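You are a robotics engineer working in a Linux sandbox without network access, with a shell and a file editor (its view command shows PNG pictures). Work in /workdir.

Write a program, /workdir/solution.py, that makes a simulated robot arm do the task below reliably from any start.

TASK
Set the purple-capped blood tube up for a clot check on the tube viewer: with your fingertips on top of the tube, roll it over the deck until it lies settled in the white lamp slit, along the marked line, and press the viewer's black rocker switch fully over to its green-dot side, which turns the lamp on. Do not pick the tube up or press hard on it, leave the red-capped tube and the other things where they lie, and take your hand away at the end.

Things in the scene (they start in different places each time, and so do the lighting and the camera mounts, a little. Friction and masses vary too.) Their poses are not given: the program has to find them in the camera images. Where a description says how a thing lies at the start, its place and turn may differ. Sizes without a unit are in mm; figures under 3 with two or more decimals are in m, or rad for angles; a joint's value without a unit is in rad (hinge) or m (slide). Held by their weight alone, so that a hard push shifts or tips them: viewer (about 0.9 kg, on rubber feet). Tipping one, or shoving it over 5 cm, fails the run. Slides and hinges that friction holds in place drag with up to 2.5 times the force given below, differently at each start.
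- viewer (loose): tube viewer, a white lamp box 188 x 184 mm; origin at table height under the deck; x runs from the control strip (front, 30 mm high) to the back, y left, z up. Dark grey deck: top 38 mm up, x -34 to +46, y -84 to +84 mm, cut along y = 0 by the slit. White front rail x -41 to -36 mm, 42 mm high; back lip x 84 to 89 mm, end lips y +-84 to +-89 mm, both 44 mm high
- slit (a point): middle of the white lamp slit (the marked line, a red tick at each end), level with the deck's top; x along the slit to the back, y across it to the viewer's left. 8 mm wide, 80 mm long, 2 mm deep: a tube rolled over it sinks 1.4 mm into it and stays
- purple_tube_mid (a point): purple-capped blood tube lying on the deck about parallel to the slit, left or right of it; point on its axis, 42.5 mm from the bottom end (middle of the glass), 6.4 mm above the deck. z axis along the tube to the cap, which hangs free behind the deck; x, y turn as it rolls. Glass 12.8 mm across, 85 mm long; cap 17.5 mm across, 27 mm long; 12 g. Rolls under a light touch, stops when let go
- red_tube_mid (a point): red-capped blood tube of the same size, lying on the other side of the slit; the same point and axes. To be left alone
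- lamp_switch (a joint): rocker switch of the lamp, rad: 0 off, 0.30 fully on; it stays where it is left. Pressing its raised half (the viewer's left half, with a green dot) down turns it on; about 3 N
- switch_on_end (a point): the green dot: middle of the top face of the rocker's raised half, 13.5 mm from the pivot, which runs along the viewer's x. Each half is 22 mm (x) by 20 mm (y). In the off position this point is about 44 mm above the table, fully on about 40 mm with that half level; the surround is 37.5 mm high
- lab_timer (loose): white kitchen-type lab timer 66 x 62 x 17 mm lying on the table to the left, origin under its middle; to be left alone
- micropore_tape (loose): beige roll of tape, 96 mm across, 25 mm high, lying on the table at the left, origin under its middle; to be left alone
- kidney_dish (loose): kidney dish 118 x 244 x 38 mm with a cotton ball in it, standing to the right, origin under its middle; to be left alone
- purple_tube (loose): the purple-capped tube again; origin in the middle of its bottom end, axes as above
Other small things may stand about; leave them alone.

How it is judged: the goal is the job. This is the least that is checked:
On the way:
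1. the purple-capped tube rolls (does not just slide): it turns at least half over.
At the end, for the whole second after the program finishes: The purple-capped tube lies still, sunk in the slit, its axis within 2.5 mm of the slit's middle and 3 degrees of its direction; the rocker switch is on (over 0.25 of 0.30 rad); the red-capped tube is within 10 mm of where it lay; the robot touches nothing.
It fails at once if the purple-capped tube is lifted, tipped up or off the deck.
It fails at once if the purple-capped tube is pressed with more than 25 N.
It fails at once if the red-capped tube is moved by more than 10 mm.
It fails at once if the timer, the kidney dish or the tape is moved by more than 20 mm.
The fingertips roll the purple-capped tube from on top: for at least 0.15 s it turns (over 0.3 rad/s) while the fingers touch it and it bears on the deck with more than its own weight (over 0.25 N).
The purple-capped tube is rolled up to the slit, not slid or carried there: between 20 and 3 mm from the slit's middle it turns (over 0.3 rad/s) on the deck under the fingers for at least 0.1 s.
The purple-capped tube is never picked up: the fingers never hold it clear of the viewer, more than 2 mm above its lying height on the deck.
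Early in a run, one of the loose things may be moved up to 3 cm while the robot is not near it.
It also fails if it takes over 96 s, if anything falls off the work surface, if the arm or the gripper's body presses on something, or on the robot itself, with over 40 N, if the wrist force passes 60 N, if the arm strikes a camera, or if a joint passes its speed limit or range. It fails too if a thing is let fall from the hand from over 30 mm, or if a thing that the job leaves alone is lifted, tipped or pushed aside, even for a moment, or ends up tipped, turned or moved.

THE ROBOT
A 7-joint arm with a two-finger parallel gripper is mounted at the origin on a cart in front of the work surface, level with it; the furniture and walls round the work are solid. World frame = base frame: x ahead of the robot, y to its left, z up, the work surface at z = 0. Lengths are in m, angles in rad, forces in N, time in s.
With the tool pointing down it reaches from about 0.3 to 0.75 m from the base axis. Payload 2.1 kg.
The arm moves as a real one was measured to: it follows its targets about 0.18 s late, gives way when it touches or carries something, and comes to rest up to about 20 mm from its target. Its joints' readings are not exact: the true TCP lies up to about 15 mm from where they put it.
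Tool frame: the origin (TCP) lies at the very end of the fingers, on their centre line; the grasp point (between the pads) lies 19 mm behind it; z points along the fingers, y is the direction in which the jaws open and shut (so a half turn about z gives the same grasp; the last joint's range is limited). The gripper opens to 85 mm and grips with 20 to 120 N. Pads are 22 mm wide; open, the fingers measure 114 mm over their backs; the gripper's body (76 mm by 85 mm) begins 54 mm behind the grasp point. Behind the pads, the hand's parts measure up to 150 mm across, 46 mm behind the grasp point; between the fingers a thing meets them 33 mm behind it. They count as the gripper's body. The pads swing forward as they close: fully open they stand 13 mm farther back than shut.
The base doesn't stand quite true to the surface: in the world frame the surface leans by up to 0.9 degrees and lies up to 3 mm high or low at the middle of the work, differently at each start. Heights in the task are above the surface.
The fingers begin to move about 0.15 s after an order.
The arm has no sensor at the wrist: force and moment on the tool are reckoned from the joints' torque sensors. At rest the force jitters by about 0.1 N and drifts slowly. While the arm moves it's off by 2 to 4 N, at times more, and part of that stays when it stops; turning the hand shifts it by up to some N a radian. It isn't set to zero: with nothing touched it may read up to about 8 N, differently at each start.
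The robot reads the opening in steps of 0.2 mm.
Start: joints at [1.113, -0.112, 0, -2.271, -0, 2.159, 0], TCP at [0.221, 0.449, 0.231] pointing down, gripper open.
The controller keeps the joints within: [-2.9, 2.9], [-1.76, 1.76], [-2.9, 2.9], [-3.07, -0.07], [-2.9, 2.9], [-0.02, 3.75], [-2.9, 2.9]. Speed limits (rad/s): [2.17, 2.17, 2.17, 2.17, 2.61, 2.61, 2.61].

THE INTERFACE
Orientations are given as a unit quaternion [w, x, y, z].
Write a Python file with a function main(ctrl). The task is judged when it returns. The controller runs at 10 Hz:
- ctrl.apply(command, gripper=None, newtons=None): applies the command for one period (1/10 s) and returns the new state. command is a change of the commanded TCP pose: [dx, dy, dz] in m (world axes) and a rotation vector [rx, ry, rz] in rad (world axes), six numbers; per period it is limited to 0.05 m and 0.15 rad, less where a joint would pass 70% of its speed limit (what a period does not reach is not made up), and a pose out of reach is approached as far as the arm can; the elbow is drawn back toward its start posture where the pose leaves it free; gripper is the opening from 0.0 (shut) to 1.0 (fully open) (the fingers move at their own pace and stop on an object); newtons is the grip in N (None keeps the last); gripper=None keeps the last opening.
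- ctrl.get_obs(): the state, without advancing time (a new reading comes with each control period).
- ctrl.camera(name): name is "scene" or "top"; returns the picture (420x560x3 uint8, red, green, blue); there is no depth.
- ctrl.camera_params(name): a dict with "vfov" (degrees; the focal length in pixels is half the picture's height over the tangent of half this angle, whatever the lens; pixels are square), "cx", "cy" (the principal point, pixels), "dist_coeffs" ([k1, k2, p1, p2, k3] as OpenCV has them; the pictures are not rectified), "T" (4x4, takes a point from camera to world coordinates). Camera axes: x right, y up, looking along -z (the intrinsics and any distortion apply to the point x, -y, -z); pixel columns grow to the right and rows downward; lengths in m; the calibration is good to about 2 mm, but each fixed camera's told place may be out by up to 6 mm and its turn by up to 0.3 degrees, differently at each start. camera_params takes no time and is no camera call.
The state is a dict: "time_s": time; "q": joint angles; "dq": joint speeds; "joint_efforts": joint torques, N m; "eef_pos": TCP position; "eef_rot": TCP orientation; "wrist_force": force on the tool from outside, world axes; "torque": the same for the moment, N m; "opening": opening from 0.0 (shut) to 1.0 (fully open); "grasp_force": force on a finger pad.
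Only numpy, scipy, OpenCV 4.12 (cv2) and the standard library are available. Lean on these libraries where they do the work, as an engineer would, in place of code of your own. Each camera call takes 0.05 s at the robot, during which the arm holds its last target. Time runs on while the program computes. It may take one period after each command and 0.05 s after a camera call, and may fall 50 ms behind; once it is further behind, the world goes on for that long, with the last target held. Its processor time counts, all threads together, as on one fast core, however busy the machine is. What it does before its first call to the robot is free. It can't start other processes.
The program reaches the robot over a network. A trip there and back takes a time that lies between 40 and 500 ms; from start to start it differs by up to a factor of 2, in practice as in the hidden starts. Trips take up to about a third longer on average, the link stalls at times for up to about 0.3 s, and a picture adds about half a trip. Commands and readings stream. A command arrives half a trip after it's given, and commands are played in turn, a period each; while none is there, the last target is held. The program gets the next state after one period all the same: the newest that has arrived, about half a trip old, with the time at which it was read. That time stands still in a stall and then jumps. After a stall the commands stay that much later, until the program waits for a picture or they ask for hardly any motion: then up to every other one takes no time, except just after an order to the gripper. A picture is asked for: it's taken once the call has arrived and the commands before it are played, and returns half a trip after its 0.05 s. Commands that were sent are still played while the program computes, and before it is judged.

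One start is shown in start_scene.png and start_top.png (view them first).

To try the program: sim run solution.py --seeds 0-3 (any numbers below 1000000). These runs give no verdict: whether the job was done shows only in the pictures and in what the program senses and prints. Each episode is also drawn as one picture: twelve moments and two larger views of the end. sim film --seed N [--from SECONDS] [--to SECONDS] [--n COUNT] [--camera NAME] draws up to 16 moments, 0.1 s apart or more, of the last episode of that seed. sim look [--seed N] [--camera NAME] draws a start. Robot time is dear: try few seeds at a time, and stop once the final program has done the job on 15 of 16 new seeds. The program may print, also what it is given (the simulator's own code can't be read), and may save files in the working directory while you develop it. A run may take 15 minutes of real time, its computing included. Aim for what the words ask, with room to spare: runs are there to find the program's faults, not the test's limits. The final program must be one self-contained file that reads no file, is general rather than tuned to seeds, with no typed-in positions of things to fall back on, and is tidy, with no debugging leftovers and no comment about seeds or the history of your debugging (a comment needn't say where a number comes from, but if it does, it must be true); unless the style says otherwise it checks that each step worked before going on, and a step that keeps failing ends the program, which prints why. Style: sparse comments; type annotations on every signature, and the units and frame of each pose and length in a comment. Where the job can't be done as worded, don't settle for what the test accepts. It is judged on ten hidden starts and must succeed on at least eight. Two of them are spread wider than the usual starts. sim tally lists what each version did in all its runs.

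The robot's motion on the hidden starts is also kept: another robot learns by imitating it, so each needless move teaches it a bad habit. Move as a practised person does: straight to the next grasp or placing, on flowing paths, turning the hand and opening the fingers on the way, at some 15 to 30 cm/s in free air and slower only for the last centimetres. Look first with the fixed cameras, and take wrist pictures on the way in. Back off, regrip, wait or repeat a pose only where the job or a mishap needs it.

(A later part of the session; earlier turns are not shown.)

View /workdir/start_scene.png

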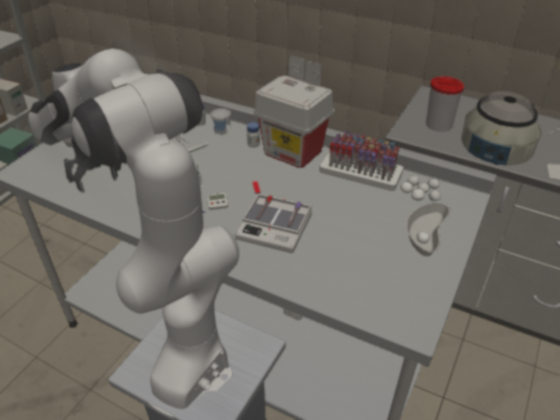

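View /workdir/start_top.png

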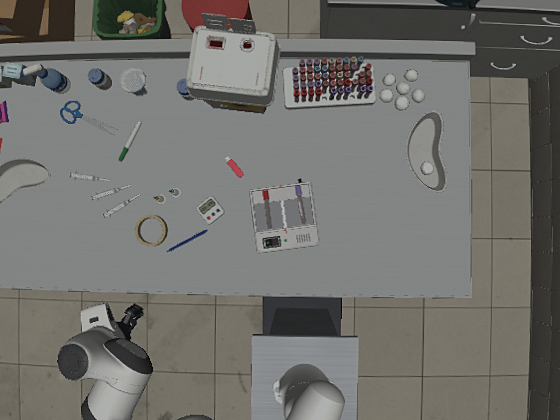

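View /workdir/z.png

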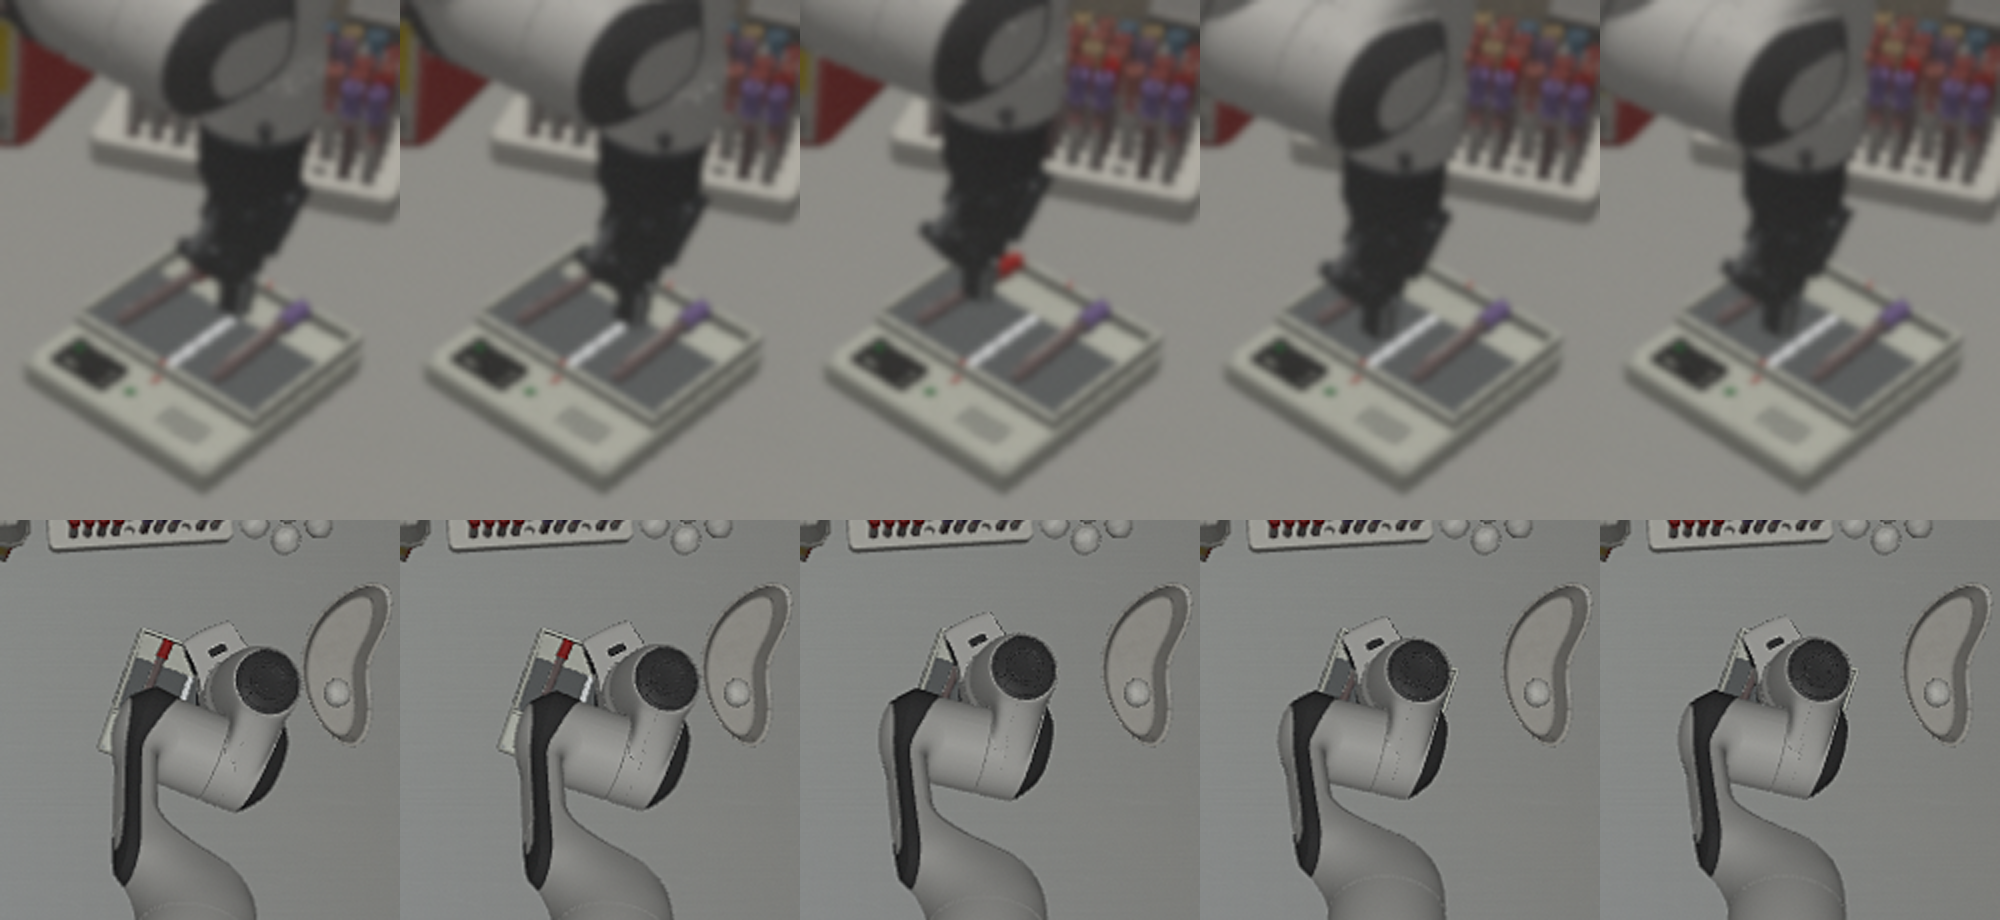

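```bash
cd /workdir; cat > dev/kin.py <<'E'
import numpy as np
from scipy.spatial.transform import Rotation as R
DH=[(0,.333,0),(0,0,-1),(0,.316,1),(.0825,0,1),(-.0825,.384,-1),(0,0,1),(.088,0,1)]
def fk(q,L):
    T=np.eye(4);ax=[];og=[]
    for (a,d,s),t in zip(DH,q):
        ca,sa=(1,0) if s==0 else (0,s);c,n=np.cos(t),np.sin(t)
        T=T@np.array([[c,-n,0,a],[n*ca,c*ca,-sa,-sa*d],[n*sa,c*sa,ca,ca*d],[0,0,0,1]]);ax.append(T[:3,2]);og.append(T[:3,3])
    p=T[:3,3]+L*T[:3,2];ax=np.array(ax)
    return p,T[:3,:3],np.vstack([np.cross(ax,p-np.array(og)).T,ax.T])
E
python3 -c "
import sys;sys.path.insert(0,'dev')
from kin import *
import pickle
np.set_printoptions(precision=2,suppress=True,linewidth=220)
d=pickle.load(open('data/probe.pkl','rb'))
o=d['log'][0][3];p,r,J=fk(o['q'],0);L=(o['eef_pos']-p)@r[:,2];print(L,(o['eef_pos']-p)*1e3,r,R.from_quat(o['eef_rot'],scalar_first=True).as_matrix())
Kq=np.diag([40,30,50,25,35,25,10.]);Kx=np.diag([400,400,400,15,15,15.])
for i,(t,p,r,o) in enumerate(d['log']):
  if i%4==0 and i>30:
    pp,rr,J=fk(o['q'],L);_,_,Jf=fk(o['q'],.107)
    e=np.r_[p-o['eef_pos'],(R.from_quat(r)*R.from_quat(o['eef_rot'],scalar_first=True).inv()).as_rotvec()]
    dq=np.linalg.pinv(J)@e
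    print(i,t,np.degrees(o['q']),dq*1e3,(Kq+Jf.T@Kx@Jf)@dq)
for Lx in (.107,L):
  _,_,Jf=fk(o['q'],Lx);print(np.linalg.inv(J@np.linalg.inv(Kq+Jf.T@Kx@Jf)@J.T)[:3,:3], 1/np.diag(J@np.linalg.inv(Kq+Jf.T@Kx@Jf)@J.T))
"
```

View /workdir/pics/film_2_0.png

```text
0.28040000000000004 [  -0.56   -1.13 -280.4 ] [[ 0.44  0.9  -0.  ]
 [ 0.9  -0.44 -0.  ]
 [-0.   -0.   -1.  ]] [[ 0.44  0.9  -0.  ]
 [ 0.9  -0.44 -0.  ]
 [-0.   -0.   -1.  ]]
32 a [  18.98   11.57  -28.   -127.65    8.2   137.99  -83.29] [-134.67  233.91    5.1   245.01  151.51  -53.94 -247.17] [-18.79  10.17 -12.78  11.27   4.82   1.08  -2.9 ]
36 a [   9.81   20.09  -24.07 -118.01   10.83  136.47  -90.12] [-58.64  89.39  17.58 120.7   49.14 -48.07 -79.49] [-6.34  3.36 -2.86  5.61  1.56 -0.17 -1.07]
40 a [   4.05   23.82  -20.2  -112.89   10.91  135.25  -91.72] [-11.34  15.82   7.2   34.76   7.21 -25.87 -22.15] [-0.32 -0.16  0.42  2.13  0.13 -0.36 -0.48]
44 a [   1.95   23.88  -17.87 -112.51   10.82  135.23  -91.72] [ -3.7   10.59  -2.39  27.69 -10.3  -23.72  -9.46] [-0.46 -0.45 -0.58  1.86 -0.61 -0.31 -0.31]
48 a [  -0.72   23.87  -15.16 -112.27    9.55  135.24  -91.72] [  2.55   5.38  -6.39  22.71 -13.96 -21.03   7.35] [-0.15 -0.98 -0.75  1.89 -0.63 -0.19  0.05]
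52 b [  -4.42   23.88  -11.34 -111.97    7.68  135.23  -91.51] [ 14.1    0.01  -9.27  17.81 -18.05 -18.12  34.63] [ 1.29 -1.57  0.03  1.99 -0.61 -0.08  0.56]
56 b [  -5.03   23.88  -10.49 -111.91    7.16  135.23  -90.96] [ 25.24   0.9   -5.29  20.31 -19.21 -18.6   50.3 ] [ 4.02 -1.68  2.42  2.31 -0.6  -0.08  0.72]
60 b [  -5.58   23.88   -8.97 -111.75    6.32  135.24  -89.52] [ 18.61   0.7   -7.53  19.64 -18.25 -18.81  40.97] [ 2.39 -1.63  1.02  2.16 -0.59 -0.08  0.63]
64 b [  -6.07   23.88   -7.66 -111.61    5.6   135.23  -88.33] [  8.87  -0.32 -10.81  17.33 -16.8  -18.54  27.18] [-0.01 -1.56 -1.05  1.88 -0.59 -0.09  0.5 ]
68 b [  -7.06   23.88   -6.63 -111.56    5.03  135.23  -87.94] [  9.17  -1.3  -10.75  16.35 -17.   -18.07  27.14] [ 0.04 -1.64 -1.    1.87 -0.6  -0.08  0.49]
72 c [  -7.76   23.87   -5.89 -111.54    4.62  135.24  -87.67] [  3.93  -3.02 -12.55  13.86 -16.24 -17.22  19.57] [-1.26 -1.71 -2.13  1.73 -0.6  -0.06  0.42]
76 c [  -8.64   23.88   -5.03 -111.51    4.14  135.24  -87.42] [ -8.81  -6.64 -16.66   8.42 -14.13 -15.41   1.12] [-4.35 -1.81 -4.8   1.4  -0.58 -0.04  0.23]
80 c [  -9.8    23.88   -4.64 -111.51    3.77  135.23  -87.43] [ -5.8   -7.67 -12.68   7.3  -13.9  -14.71  -1.76] [-3.05 -1.89 -3.47  1.41 -0.63 -0.03  0.06]
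84 c [ -11.07   23.88   -4.22 -111.51    3.41  135.24  -87.43] [  3.62  -7.86  -6.37   7.62 -15.1  -14.45   3.24] [-0.15 -1.97 -0.72  1.53 -0.72 -0.04 -0.05]
88 c [ -11.53   23.88   -3.74 -111.51    3.18  135.23  -87.42] [  4.33  -8.1   -7.     7.54 -15.53 -14.28   6.03] [-0.14 -2.02 -0.78  1.55 -0.72 -0.02  0.01]
92 d [ -11.96   23.87   -3.31 -111.51    2.97  135.23  -87.42] [  4.87  -2.83  -7.14   6.51 -15.23  -7.69   8.21] [-0.11 -1.09 -0.75  1.01 -0.69  0.04  0.06]
96 d [ -12.28   23.88   -2.97 -111.51    2.82  135.24  -87.43] [  4.92  11.37  -6.85   3.77 -14.16   9.39   9.14] [-0.12  1.42 -0.71 -0.46 -0.64  0.17  0.1 ]
100 d [ -12.58   23.91   -2.66 -111.51    2.69  135.24  -87.43] [  5.46  16.18  -7.12   2.76 -14.42  15.92  10.67] [-0.09  2.25 -0.7  -0.94 -0.64  0.25  0.13]
104 d [ -12.85   24.53   -2.4  -111.51    2.58  135.23  -87.42] [  6.26   5.23  -7.72   2.9  -14.82  15.9   12.25] [-0.03  0.04 -0.74  0.47 -0.64  0.68  0.16]
108 d [ -13.06   24.61   -2.18 -111.51    2.47  135.24  -87.43] [  6.65   3.79  -8.05   2.91 -14.99  15.89  13.65] [-0.02 -0.24 -0.77  0.65 -0.64  0.74  0.19]
112 e [ -13.34   24.61   -1.89 -111.51    2.32  135.23  -87.43] [ 20.53   5.75  -4.23   6.25 -17.32  15.03  34.24] [ 3.2  -0.24  1.97  0.89 -0.65  0.74  0.42]
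116 e [ -13.34   24.61   -1.79 -111.51    2.31  135.23  -87.43] [ 54.97  11.31   5.9   15.37 -22.99  12.38  83.88] [11.3  -0.16  8.93  1.47 -0.7   0.73  0.94]
120 e [ -12.65   24.61   -0.4  -111.51    1.95  135.24  -85.51] [ 44.78  16.65  -2.29  24.29 -26.93   9.04  74.14] [ 8.04 -0.08  5.75  1.93 -0.9   0.77  0.92]
124 e [ -10.85   24.67    0.05 -111.4     1.67  135.24  -83.18] [ 14.57  17.04 -12.16  24.99 -22.05   7.    33.1 ] [ 0.74 -0.02 -0.58  1.9  -0.83  0.74  0.54]
128 e [ -10.8    24.74    0.06 -111.32    1.67  135.23  -83.13] [ 13.93  15.9  -12.36  23.72 -21.94   6.96  32.06] [ 0.59 -0.08 -0.71  1.85 -0.83  0.73  0.53]
132 down [ -10.8    24.74    0.06 -111.32    1.66  135.23  -83.13] [ 13.89  21.06 -12.31  22.89 -21.78  12.9   31.92] [ 0.59  0.82 -0.71  1.33 -0.83  0.77  0.53]
136 down [ -10.8    24.8     0.06 -111.32    1.66  135.27  -83.13] [ 13.89  26.92 -12.24  21.9  -21.58  20.21  31.66] [ 0.59  1.83 -0.7   0.75 -0.82  0.84  0.52]
140 down [ -10.8    25.31    0.06 -111.32    1.66  135.75  -83.13] [ 14.11  25.   -12.44  21.23 -21.27  19.39  31.46] [ 0.61  1.57 -0.7   0.86 -0.81  0.85  0.52]
144 down [ -10.8    25.7     0.06 -111.32    1.67  136.15  -83.13] [ 14.26  25.16 -12.62  20.6  -21.    20.13  31.29] [ 0.62  1.65 -0.71  0.77 -0.79  0.85  0.51]
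148 down [ -10.8    26.13    0.06 -111.32    1.67  136.58  -83.13] [ 14.44  24.76 -12.78  20.13 -20.72  20.2   31.06] [ 0.64  1.63 -0.7   0.75 -0.78  0.84  0.51]
152 down [ -10.8    26.56    0.06 -111.32    1.66  137.    -83.13] [ 14.59  24.59 -12.94  19.76 -20.4   20.45  30.9 ] [ 0.65  1.63 -0.7   0.72 -0.77  0.84  0.51]
156 down [ -10.8    26.99    0.06 -111.32    1.67  137.43  -83.13] [ 14.79  24.36 -13.08  19.53 -20.12  20.43  30.7 ] [ 0.68  1.61 -0.7   0.72 -0.76  0.84  0.5 ]
160 down [ -10.8    27.41    0.06 -111.32    1.66  137.86  -83.13] [ 14.93  24.33 -13.23  19.44 -19.81  20.48  30.47] [ 0.69  1.62 -0.69  0.7  -0.74  0.83  0.5 ]
164 down [ -10.8    27.81    0.06 -111.32    1.67  138.25  -83.13] [ 15.07  24.8  -13.36  19.41 -19.51  21.01  30.28] [ 0.7   1.7  -0.7   0.66 -0.73  0.83  0.49]
168 down [ -10.8    28.26    0.06 -111.32    1.66  138.7   -83.13] [ 15.24  24.46 -13.51  19.59 -19.18  20.5   30.1 ] [ 0.72  1.63 -0.69  0.71 -0.72  0.83  0.49]
172 down [ -10.8    28.6     0.06 -111.32    1.67  139.05  -83.13] [ 15.35  26.2  -13.61  19.82 -18.92  21.74  29.89] [ 0.73  1.9  -0.69  0.57 -0.71  0.82  0.49]
176 down [ -10.8    28.6     0.06 -111.32    1.67  139.05  -83.13] [ 15.3   33.67 -13.5   19.85 -18.77  29.19  29.62] [ 0.73  3.11 -0.69 -0.06 -0.7   0.87  0.48]
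180 down [ -10.8    28.61    0.06 -111.32    1.67  139.06  -83.13] [ 15.25  41.04 -13.43  19.98 -18.61  36.53  29.42] [ 0.73  4.29 -0.69 -0.67 -0.7   0.92  0.48]
184 down [ -10.8    28.62    0.05 -111.32    1.67  139.06  -83.13] [ 15.23  48.48 -13.29  20.05 -18.41  43.86  29.17] [ 0.74  5.5  -0.67 -1.3  -0.69  0.97  0.48]
188 hold [ -10.8    28.63    0.06 -111.32    1.67  139.08  -83.13] [ 15.19  52.06 -13.28  20.12 -18.33  47.37  29.07] [ 0.73  6.08 -0.68 -1.6  -0.69  0.99  0.48]
192 hold [ -10.8    28.63    0.06 -111.32    1.67  139.08  -83.13] [ 15.19  51.94 -13.29  20.16 -18.33  47.22  29.08] [ 0.72  6.05 -0.68 -1.58 -0.69  0.99  0.48]
196 hold [ -10.8    28.64    0.06 -111.32    1.67  139.08  -83.13] [ 15.21  51.91 -13.28  20.12 -18.33  47.21  29.09] [ 0.73  6.05 -0.67 -1.59 -0.69  0.99  0.48]
200 hold [ -10.8    28.64    0.06 -111.32    1.67  139.08  -83.13] [ 15.21  51.91 -13.28  20.16 -18.33  47.21  29.09] [ 0.73  6.05 -0.67 -1.58 -0.69  0.99  0.48]
204 up [ -10.8    28.64    0.06 -111.32    1.67  139.08  -83.13] [ 15.23  46.25 -13.36  20.07 -18.46  41.65  29.23] [ 0.73  5.13 -0.68 -1.11 -0.69  0.96  0.48]
208 up [ -10.8    28.63    0.06 -111.32    1.66  139.08  -83.13] [ 15.28  38.71 -13.45  19.97 -18.62  34.19  29.47] [ 0.73  3.92 -0.68 -0.48 -0.7   0.91  0.48]
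212 up [ -10.8    28.63    0.06 -111.32    1.67  139.08  -83.13] [ 15.35  31.18 -13.56  19.89 -18.82  26.74  29.71] [ 0.73  2.7  -0.69  0.16 -0.7   0.86  0.48]
216 up [ -10.8    28.63    0.06 -111.31    1.66  139.08  -83.13] [ 15.39  23.63 -13.65  19.66 -18.96  19.31  29.95] [ 0.74  1.5  -0.69  0.77 -0.71  0.81  0.49]
220 up [ -10.8    28.63    0.06 -111.31    1.67  139.08  -83.13] [ 15.43  16.18 -13.75  19.53 -19.13  11.86  30.18] [ 0.74  0.3  -0.7   1.38 -0.71  0.75  0.49]
224 up [ -10.8    28.62    0.06 -111.31    1.67  139.08  -83.13] [ 15.49   8.81 -13.85  19.45 -19.32   4.41  30.42] [ 0.74 -0.88 -0.7   2.   -0.72  0.7   0.49]
228 up [ -10.8    28.61    0.06 -111.31    1.66  139.08  -83.13] [ 15.51   5.19 -13.88  19.43 -19.39   0.69  30.53] [ 0.74 -1.46 -0.7   2.3  -0.72  0.67  0.49]
232 up [ -10.8    28.6     0.06 -111.29    1.66  139.09  -83.13] [ 15.49   5.31 -13.9   19.07 -19.4    0.66  30.51] [ 0.74 -1.39 -0.7   2.23 -0.72  0.65  0.49]
236 up [ -10.8    28.6     0.06 -111.13    1.66  139.08  -83.13] [ 15.5    5.4  -13.91  16.34 -19.42   0.69  30.55] [ 0.74 -1.03 -0.7   1.8  -0.72  0.52  0.49]
[[1072.34 -110.78  -56.18]
 [-110.78  522.37   10.08]
 [ -56.18   10.08  592.7 ]] [383.83 366.31 518.45  83.29  48.44  23.32]
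[[1072.34 -110.78  -56.18]
 [-110.78  522.37   10.08]
 [ -56.18   10.08  592.7 ]] [616.14 468.61 543.69  96.16  71.17  22.95]
```

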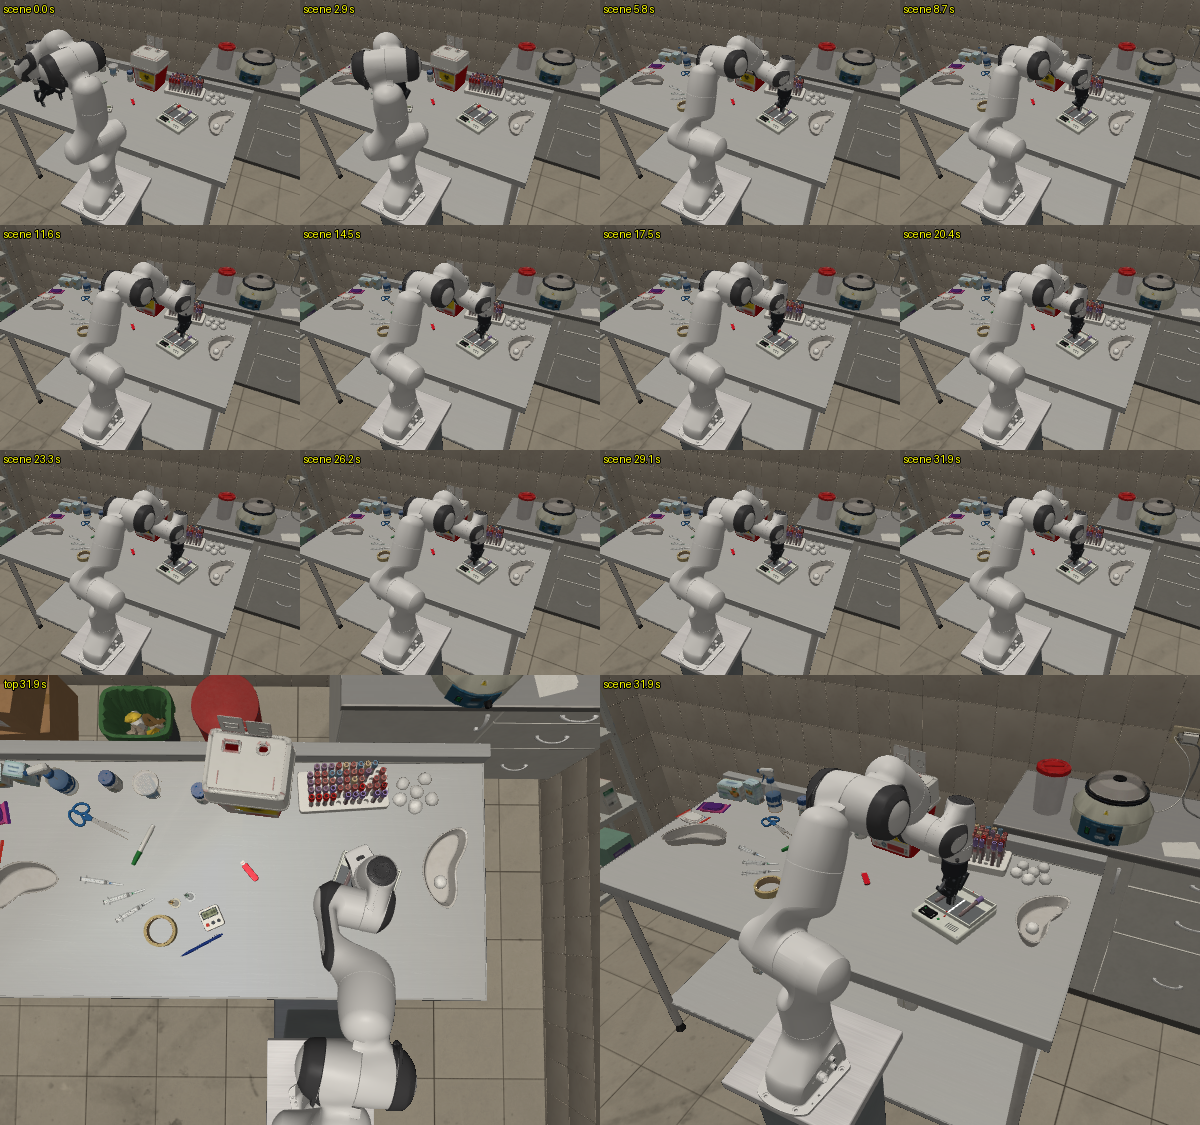

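```bash
cd /workdir; cat > dev/vision.py <<'E'
"""Roll the purple-capped tube into the viewer's slit, then switch the lamp on.

Lengths are in m and angles in rad unless a comment says mm. Frames:
  world   the robot's base frame, as the scene camera sees it
  read    the robot's base frame, as the joint readings give it
  viewer  origin on the table under the slit, x along the slit to the back, y left, z up
  tool    origin at the fingertips, z along the fingers, y along the jaws' travel
"""
import itertools
from collections import deque
from typing import Any, Callable

import cv2
import numpy as np
from scipy.optimize import least_squares
from scipy.spatial.transform import Rotation

cv2.setNumThreads(1)

Array = np.ndarray
Part = tuple[str, Array]  # material and corners (m) of a convex piece
MM = 1e-3

# Viewer frame, m.
DECK_Z = 38 * MM
TUBE_RADIUS = 6.4 * MM
TUBE_TOP = DECK_Z + 2 * TUBE_RADIUS

IMAGE_SIZE = (560, 420)  # px
OVERSAMPLE = 5
SOFTEN = 0.8  # px


class Failure(Exception):
    pass


def yawed(angle: float) -> Array:
    return Rotation.from_euler("z", angle).as_matrix()


def to_world(viewer: Array, points: Array) -> Array:
    """viewer: x, y (m) and yaw (rad), world frame; points: m, viewer frame."""
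    return points @ yawed(viewer[2]).T + (viewer[0], viewer[1], 0.0)


def to_viewer(viewer: Array, points: Array) -> Array:
    """viewer: x, y (m) and yaw (rad), world frame; points: m, world frame."""
    return (points - (viewer[0], viewer[1], 0.0)) @ yawed(viewer[2])


# ---------------------------------------------------------------- shapes

def box(x0: float, x1: float, y0: float, y1: float, z0: float, z1: float) -> Array:
    """Corners (m) of a box whose bounds are in mm."""
    return np.array(list(itertools.product((x0, x1), (y0, y1), (z0, z1)))) * MM


def block(*bounds: float) -> list[Part]:
    """A piece of the white case; bounds in mm, viewer frame."""
    corners = box(*bounds)
    return [("wall", corners), ("case", corners[1::2])]


def rod(x0: float, x1: float, radius: float) -> Array:
    """Rim points (m) of a cylinder on the x axis; arguments in mm."""
    turn = np.linspace(0, 2 * np.pi, 12, endpoint=False)
    return np.array([(x, radius * np.cos(a), radius * np.sin(a)) for x in (x0, x1) for a in turn]) * MM


def placed(parts: list[Part], origin: Array, rotation: Array) -> list[Part]:
    """The parts in the frame in which their own has this origin (m) and rotation."""
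    return [(material, points @ rotation.T + origin) for material, points in parts]


# Viewer frame, mm, in painting order.
VIEWER = [
    *block(-95, 89, -90, 90, 3, 30),
    *block(84, 89, -89, 89, 30, 44),
    *block(-36, 84, 84, 89, 30, 44),
    ("deck", box(-34, 46, -84, 84, 38, 38)),
    ("slit", box(-34, 46, -3.8, 3.8, 37.5, 37.5)),
    *block(-36, 84, -89, -84, 30, 44),
    *block(-41, -36, -89, 89, 30, 42),
    *[("tick", box(x0, x1, -2, 2, z, z)) for x0, x1, z in ((84, 89, 44), (-41, -36, 42), (-51, -43, 30))],
    *[("vent", box(-82, -60, y - 1.2, y + 1.2, 30, 30)) for y in range(-65, -29, 7)],
    ("led", box(-74.5, -67.5, 1.5, 8.5, 31, 31)),
    ("bezel", box(-86.5, -55.5, 18.5, 70.5, 30, 37.5)),
    ("gap", box(-83.5, -58.5, 21.5, 67.5, 37.5, 37.5)),
    ("rocker", box(-82, -60, 24.5, 63, 37.5, 41)),
    ("dot", box(-73.5, -68.5, 53.5, 58.5, 44, 44)),
]

# mm, from the middle of the glass, x toward the cap.
GLASS = np.vstack([rod(-36.1, 42.5, 6.1), rod(-42.2, -42.2, 3.0)])
LABEL = rod(-17, 32, 6.1)
CAP = rod(41, 67, 8.2)


def hand_parts(d=(7.5,11,30,44,12,58,14,60,84,19,42,37,78)) -> list[Part]:
    parts = [("hand", box(-11, 11, -d[0], d[0], -38, 0))]
    for side in (-1, 1):
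        knuckle = box(-d[1], d[1], side * (d[2] - 12), side * d[2], -d[3] - 12, -d[3])
        parts += [("hand", np.vstack([box(-d[1], d[1], 0, side * d[0], -45, -d[4]-12), knuckle])),
                  ("hand", np.vstack([knuckle, box(-d[6], d[6], side * (d[7] - 14), side * d[7], -d[8] - 14, -d[8])]))]
    parts += [("hand", box(-d[9], d[9], -17, 17, -100, -d[10])), ("hand", box(-14, 14, -50, 50, -115, -85)),
              ("hand", rod(-165, -d[12], d[11])[:, ::-1])]
    return parts

HAND = hand_parts()


def viewer_parts(viewer: Array, purple: Array, red: Array) -> list[Part]:
    """World frame. purple, red: x, y (m) of the glass's middle and skew (rad), viewer frame."""
    parts = list(VIEWER)
    for tube, shape in ((red, [("glass", GLASS), ("red", CAP)]),
                        (purple, [("glass", GLASS), ("label", LABEL), ("purple", CAP)])):
        parts += placed(shape[::-1], np.array([tube[0], tube[1], DECK_Z + TUBE_RADIUS]), yawed(tube[2]))[::-1]
    return placed(parts, to_world(viewer, np.zeros(3)), yawed(viewer[2]))


MATERIALS = ["backdrop", "glass", "label", "purple", "red", "hand", *dict.fromkeys(m for m, _ in VIEWER)]


# ---------------------------------------------------------------- vision

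class Camera:
    def __init__(self, params: dict[str, Any], blur: float) -> None:
        self.focal = IMAGE_SIZE[1] / 2 / np.tan(np.radians(params["vfov"]) / 2)  # px
        self.centre = np.array([params["cx"], params["cy"]])  # px
        self.distortion = np.asarray(params["dist_coeffs"], float)
        self.position = np.array(params["T"])[:3, 3]  # m, world
        self.axes = np.array(params["T"])[:3, :3] * (1, -1, -1)
        self.blur = blur  # px

    def project(self, points: Array) -> Array:
        """Pixels of points (m, world)."""
        local = (points - self.position) @ self.axes
        x, y = local[..., 0] / local[..., 2], local[..., 1] / local[..., 2]
        k1, k2, p1, p2, k3 = self.distortion
        r2 = x * x + y * y
        gain = 1 + r2 * (k1 + r2 * (k2 + r2 * k3))
        u = x * gain + 2 * p1 * x * y + p2 * (r2 + 2 * x * x)
        v = y * gain + 2 * p2 * x * y + p1 * (r2 + 2 * y * y)
        return np.stack([u, v], -1) * self.focal + self.centre

    def sample(self, image: Array, points: Array) -> Array:
        """Colours seen at a grid of points (m, world)."""
        return cv2.remap(image, self.project(points).astype(np.float32), None, cv2.INTER_LINEAR)


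class Patch:
    """The window of a picture round some points (m, world), to which painted parts are fitted."""

    def __init__(self, camera: Camera, image: Array, around: Array) -> None:
        self.camera = camera
        pixels = camera.project(around)
        self.low = np.maximum(pixels.min(0) - 3, 0).astype(int)
        self.high = np.minimum(pixels.max(0) + 4, IMAGE_SIZE).astype(int)
        self.seen = self.cut(image)
        self.colours = np.zeros((len(MATERIALS), 3))

    def cut(self, image: Array) -> Array:
        window = image[self.low[1]:self.high[1], self.low[0]:self.high[0]]
        return cv2.GaussianBlur(window.astype(np.float32), None, SOFTEN)

    def paint(self, parts: list[Part], colours: Array) -> Array:
        width, height = self.high - self.low
        canvas = np.zeros((height * OVERSAMPLE, width * OVERSAMPLE, colours.shape[1]), np.uint8)
        cv2.rectangle(canvas, (0, 0), canvas.shape[1::-1], colours[0].tolist(), cv2.FILLED)
        pixels = self.camera.project(np.vstack([points for _, points in parts]))
        fine = np.round(((pixels - self.low + 0.5) * OVERSAMPLE - 0.5) * 16).astype(np.int32)
        start = 0
        for material, points in parts:
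            hull = cv2.convexHull(fine[start:start + len(points)])
            cv2.fillConvexPoly(canvas, hull, colours[MATERIALS.index(material)].tolist(), shift=4)
            start += len(points)
        small = cv2.resize(canvas, (width, height), interpolation=cv2.INTER_AREA)
        return cv2.GaussianBlur(small.astype(np.float32), None, self.camera.blur)

    def learn_colours(self, parts: list[Part]) -> None:
        picks = 255 * np.eye(len(MATERIALS))
        shares = np.dstack([self.paint(parts, picks[:, k:k + 4]) for k in range(0, len(MATERIALS), 4)])
        shares, seen = shares.reshape(-1, len(MATERIALS)) / 255, self.seen.reshape(-1, 3)
        weighted = shares
        for _ in range(3):
            normal = weighted.T @ shares + 0.05 * np.eye(len(MATERIALS))
            self.colours = np.linalg.solve(normal, weighted.T @ seen + 0.05 * seen.mean(0)).clip(0, 255)
            weighted = shares / (1 + ((seen - shares @ self.colours) ** 2).mean(1, keepdims=True) / 100)

    def error(self, parts: list[Part]) -> Array:
        return (self.paint(parts, self.colours) - self.seen).ravel()

    def fit(self, model: Callable[[Array], list[Part]], start: Array, steps: Array, rounds: int = 4) -> Array:
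        """The model's values that best explain the window; a step moves a part by about 1 mm."""
        def error(value: Array) -> Array:
            return self.error(model(start + value * steps))

        def slopes(value: Array) -> Array:
            return np.transpose([error(value + half) - error(value - half) for half in np.eye(len(start)) / 2])

        self.learn_colours(model(start))
        best = least_squares(error, np.zeros(len(start)), slopes, loss="soft_l1", f_scale=8, x_scale=5,
                             max_nfev=rounds, xtol=0.02, ftol=1e-3)
        return start + best.x * steps
E
cat > dev/t2.py <<'E'
import os;os.environ['OPENBLAS_NUM_THREADS']='1'
import sys;sys.path.insert(0,'dev')
from vision import *
import pickle,time
np.set_printoptions(precision=1,suppress=True)
d=pickle.load(open('data/probe.pkl','rb'));top=Camera(d['top'],.75);sc=Camera(d['scene'],1.25)
P=d['pics'];U=np.array([1e3,1e3,57.3]);S=np.array([.001,.001,.015])
v=np.r_[np.array([603.3,-121.6,-19.6])/U,np.array([13,-40,0])/U,np.array([13,50,0])/U]
out=[]
def show(p,parts):
    m=p.paint(parts,p.colours);out.append(cv2.resize(np.vstack([p.seen,m,128+2*(p.seen-m)]),(400,1200),interpolation=cv2.INTER_CUBIC))
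t=time.process_time()
p=Patch(top,P[0][2],to_world(v,VIEWER[0][1]));m=lambda v:viewer_parts(v[:3],v[3:6],v[6:])
for k in range(2):
    v=p.fit(m,v,np.tile(S,3));print(v*np.tile(U,3),time.process_time()-t)
p=Patch(sc,P[0][1],to_world(v,VIEWER[0][1]));w=v[:3]
for k in range(2):
    w=p.fit(lambda w:viewer_parts(w,v[3:6],v[6:]),w,S);print(w*U,time.process_time()-t)
show(p,viewer_parts(w,v[3:6],v[6:]))
base=viewer_parts(w,v[3:6],v[6:])
for tag,a,b,o,o2 in P[1:5]:
    R=Rotation.from_quat(o['eef_rot'],scalar_first=True).as_matrix();tip=o['eef_pos']
    p=Patch(sc,a,tip+[0,0,-.01]+box(-45,45,-45,45,-10,50))
    m=lambda u:base+placed(HAND,tip+[u[0],u[1],-.0103],R);u=np.zeros(2);t=time.process_time()
    for k in range(3):u=p.fit(m,u,S[:2]);print(tag,u*1e3,time.process_time()-t)
    show(p,m(u))
cv2.imwrite('z.png',np.hstack(out)[...,::-1]*1.3)
E
python3 dev/t2.py
```

View /workdir/z.png

```text
[ 602.9 -121.5  -19.8   12.1  -38.4   -0.4   16.    51.    -2.3] 0.15942443100000003
[ 602.9 -121.5  -19.8   12.   -38.2   -0.1   15.9   51.7   -3. ] 0.24780183899999997
[ 599.2 -122.6  -19.9] 0.290738783
[ 598.5 -123.1  -20.1] 0.3294070640000001
a [0.7 6. ] 0.023339029000000178
a [0.8 6. ] 0.034827153000000166
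a [0.8 6. ] 0.04591142800000014
d [0.7 6.4] 0.021107379000000037
d [0.7 6.4] 0.038058893000000094
d [0.7 6.4] 0.0516929049999999
e [0.1 4.9] 0.019008950999999996
e [-0.4  4.6] 0.03899674999999991
e [-0.4  4.6] 0.05331975099999986
hold [0.1 5.5] 0.02735468399999985
hold [-0.1  5.5] 0.04358783499999985
hold [-0.1  5.5] 0.06024152599999999
[ WARN:0@2.004] global loadsave.cpp:1063 imwrite_ Unsupported depth image for selected encoder is fallbacked to CV_8U.
```

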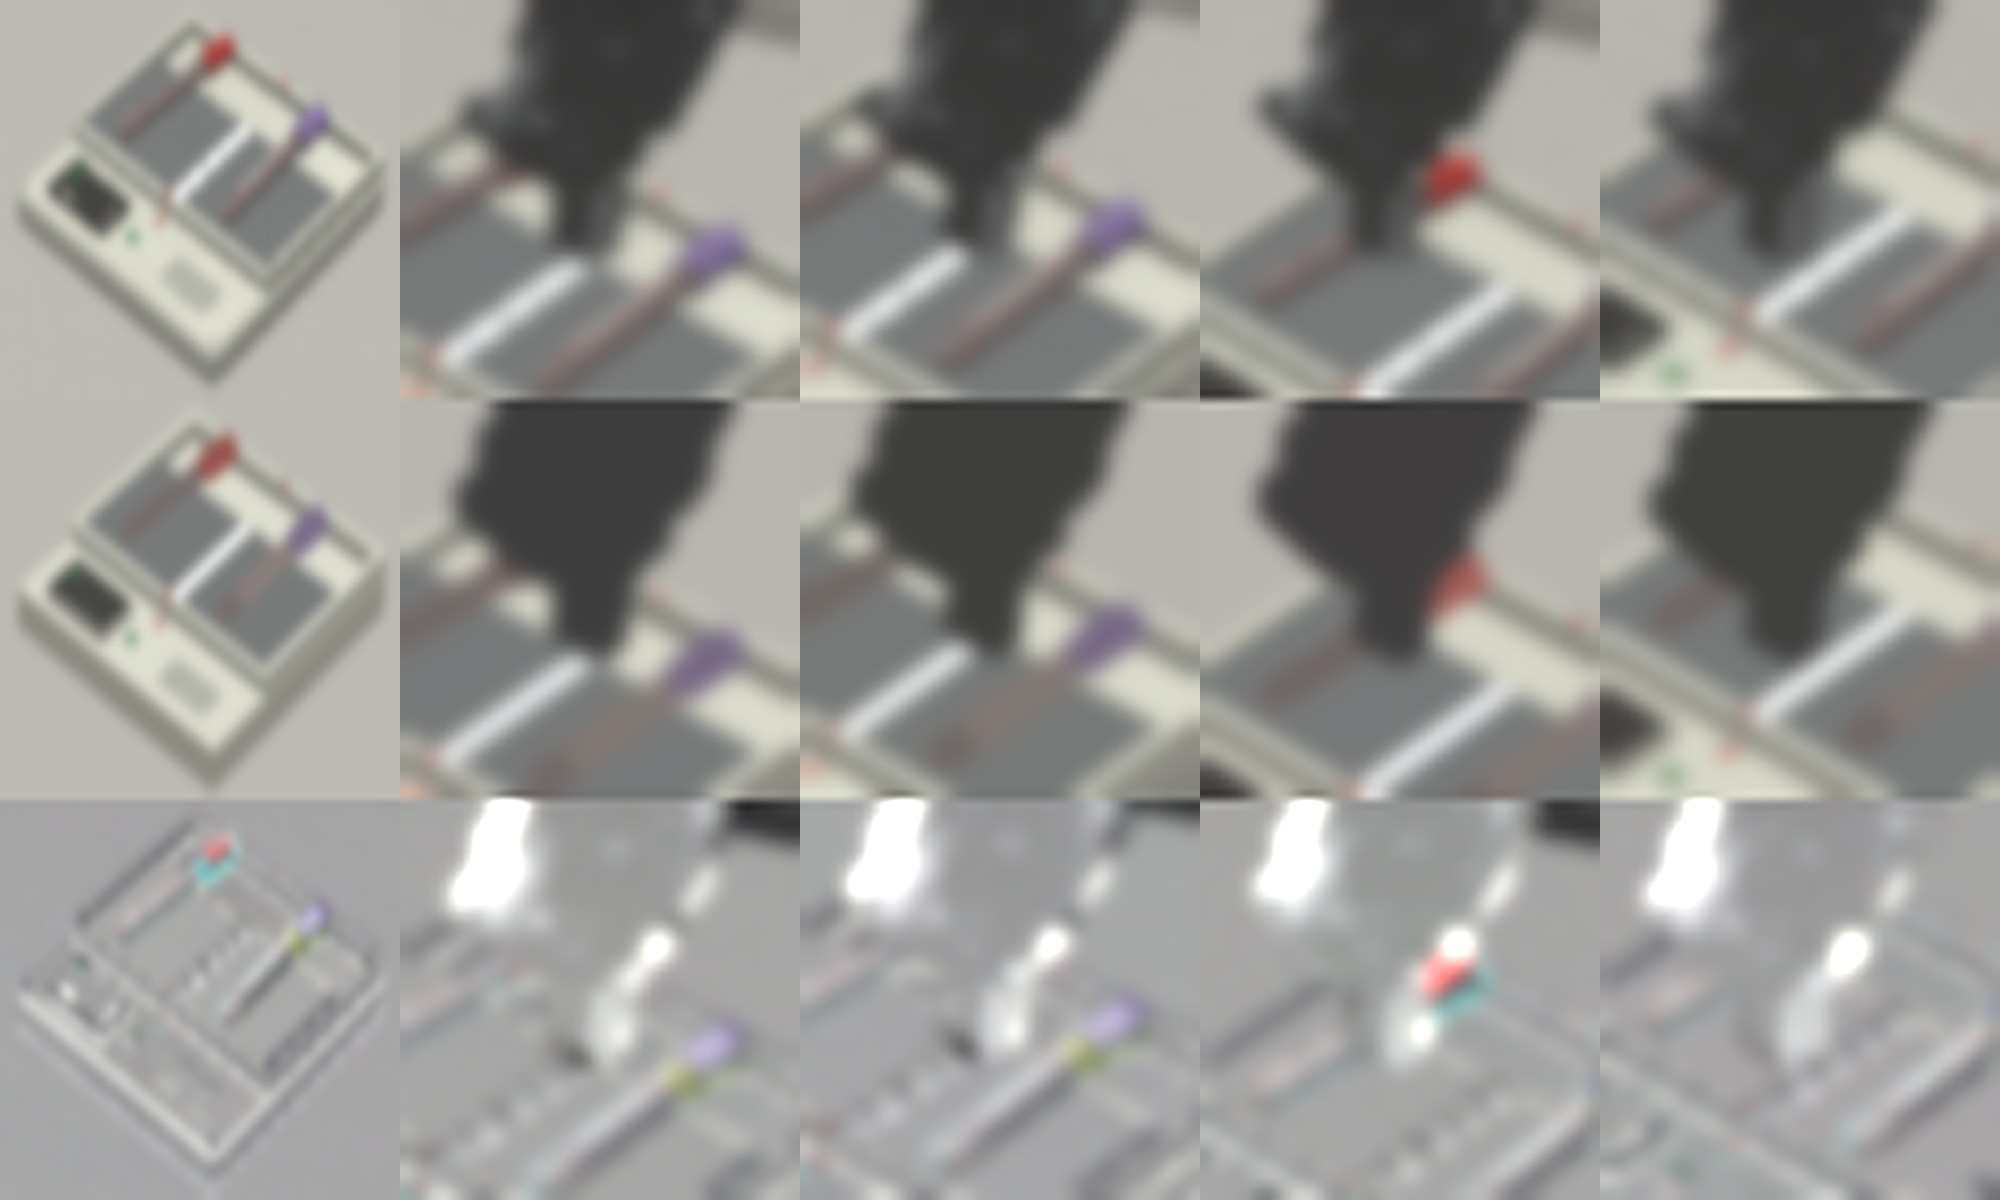

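```bash
cd /workdir; cat > dev/t3.py <<'E'
import os;os.environ['OPENBLAS_NUM_THREADS']='1'
import sys;sys.path.insert(0,'dev')
from vision import *
import pickle,time
np.set_printoptions(precision=1,suppress=True)
d=pickle.load(open('data/probe.pkl','rb'));top=Camera(d['top'],.75);sc=Camera(d['scene'],1.25)
U=np.array([1e3,1e3,57.3]);S=np.array([.001,.001,.015]);poses=np.load('data/poses.npy');V=[];T=[];Rr=[]
for sd in range(48):
    im=cv2.imread(f'data/look_top_{sd}.png')[...,::-1].copy();p=poses[sd]+[.002,0,0]
    ys=np.arange(-.075,.075,.001);c=top.sample(im.astype('f4'),to_world(p,np.stack([ys*0+.068,ys,ys*0+.048],1))[None])[0]
    yp=ys[np.convolve(c[:,2]-c[:,1],np.ones(15),'same').argmax()];yr=ys[np.convolve(c[:,0]-c[:,2],np.ones(15),'same').argmax()]
    v=np.r_[p,.013,yp,0,.013,yr,0];P=Patch(top,im,to_world(v,VIEWER[0][1]));m=lambda v:viewer_parts(v[:3],v[3:6],v[6:])
    for k in range(2):v=P.fit(m,v,np.tile(S,3))
    V.append(v)
    for L,t in((T,v[3:6]),(Rr,v[6:])):
        X,Y=np.meshgrid(np.arange(.075,-.055,-.0002),np.arange(.02,-.02,-.0002),indexing='ij')
        L.append(top.sample(im,to_world(v,np.stack([X,Y,X*0+.0444],-1)@yawed(t[2]).T+[t[0],t[1],0])).astype('f4'))
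V=np.array(V);np.save('data/V.npy',V);W=V*np.tile(U,3);print(W.min(0),W.max(0),W.mean(0),np.sort(W[:,5]),np.sort(W[:,8]),np.sort(abs(W[:,4])),sep='\n')
cv2.imwrite('z.png',np.hstack([np.mean(T,0),np.mean(Rr,0)]+T[:8])[...,::-1]*1.4)
E
python3 dev/t3.py
```

View /workdir/z.png

```text
[ 479.2 -202.6  -19.8   10.3  -57.    -3.    10.1  -56.1   -4.1]
[698.3 215.6  19.5  15.2  55.9   5.4  16.8  57.2   3.8]
[594.8   6.9  -2.9  12.6  -1.5   0.4  13.4   2.    0.4]
[-3.  -2.7 -2.5 -2.2 -2.2 -2.1 -2.  -1.7 -1.7 -1.7 -1.6 -1.5 -1.5 -1.5
 -1.4 -1.1 -1.1 -0.9 -0.9 -0.7 -0.3 -0.3 -0.2 -0.2 -0.1  0.   0.3  0.5
  0.7  0.9  1.   1.2  1.2  1.5  1.8  2.4  2.7  2.8  3.   3.   3.2  3.3
  3.3  3.7  3.8  3.9  4.4  5.4]
[-4.1 -3.4 -2.9 -2.7 -2.7 -2.6 -2.4 -2.2 -1.5 -1.4 -1.3 -1.2 -1.2 -0.8
 -0.6 -0.6 -0.5 -0.5 -0.3 -0.2 -0.   0.1  0.2  0.4  0.6  0.6  0.7  0.9
  1.1  1.1  1.2  1.3  1.3  1.6  1.9  2.   2.2  2.4  2.4  2.6  2.8  2.8
  2.9  3.2  3.3  3.6  3.7  3.8]
[38.1 38.4 40.4 40.5 40.5 40.9 41.7 42.  42.3 42.5 42.7 43.9 44.2 44.2
 45.7 45.7 45.7 45.8 45.9 46.4 47.4 48.2 48.3 48.8 49.2 49.4 49.4 50.
 50.  50.  50.6 51.1 51.7 51.9 52.1 52.5 52.5 53.  53.  53.  54.1 54.3
 55.2 55.7 55.7 55.9 56.2 57. ]
[ WARN:0@13.303] global loadsave.cpp:1063 imwrite_ Unsupported depth image for selected encoder is fallbacked to CV_8U.
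```

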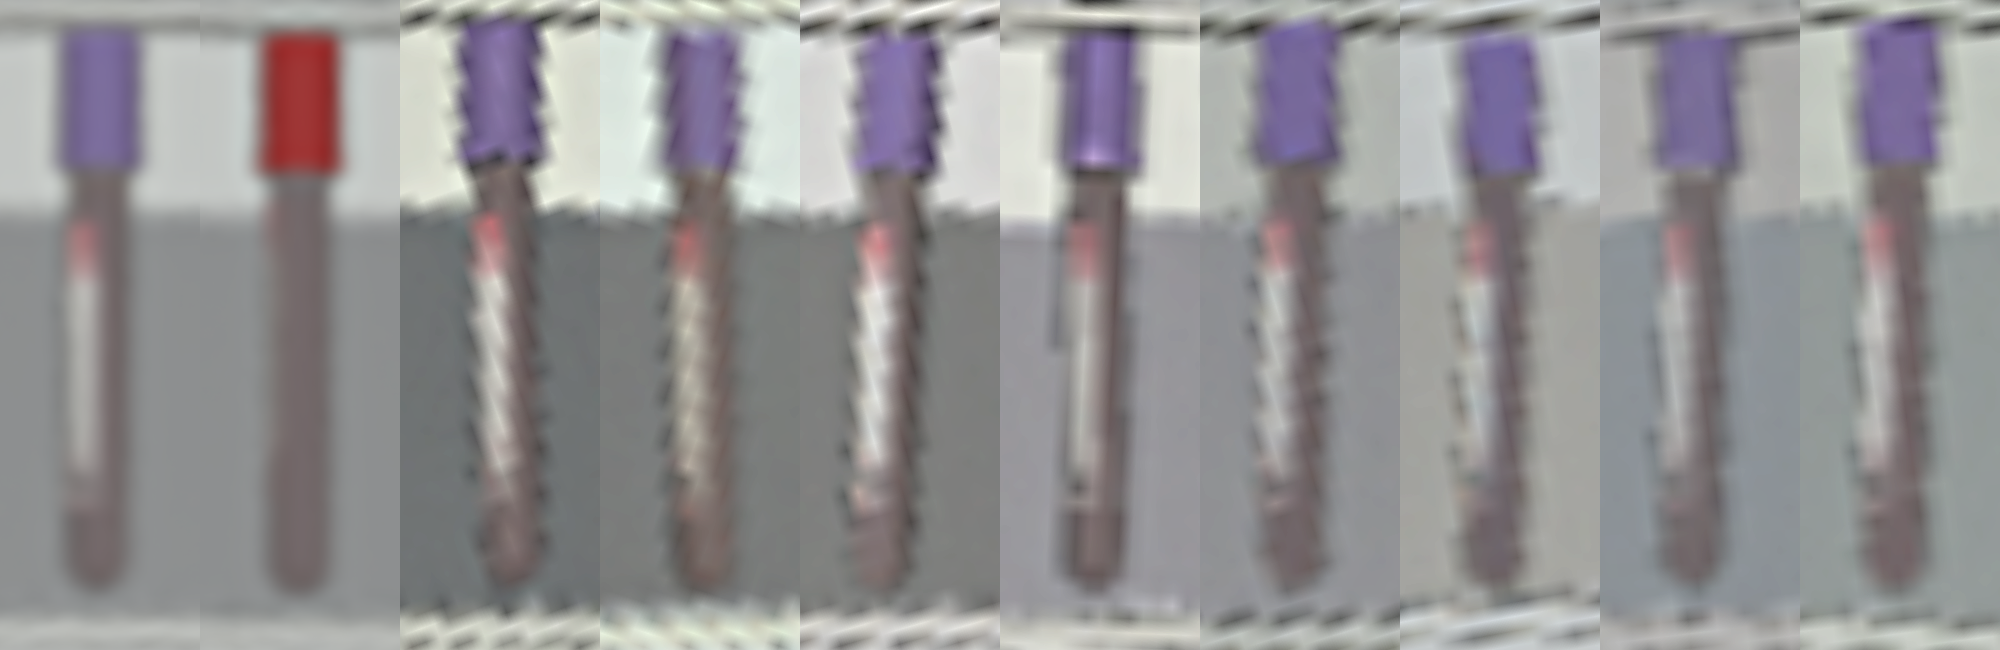

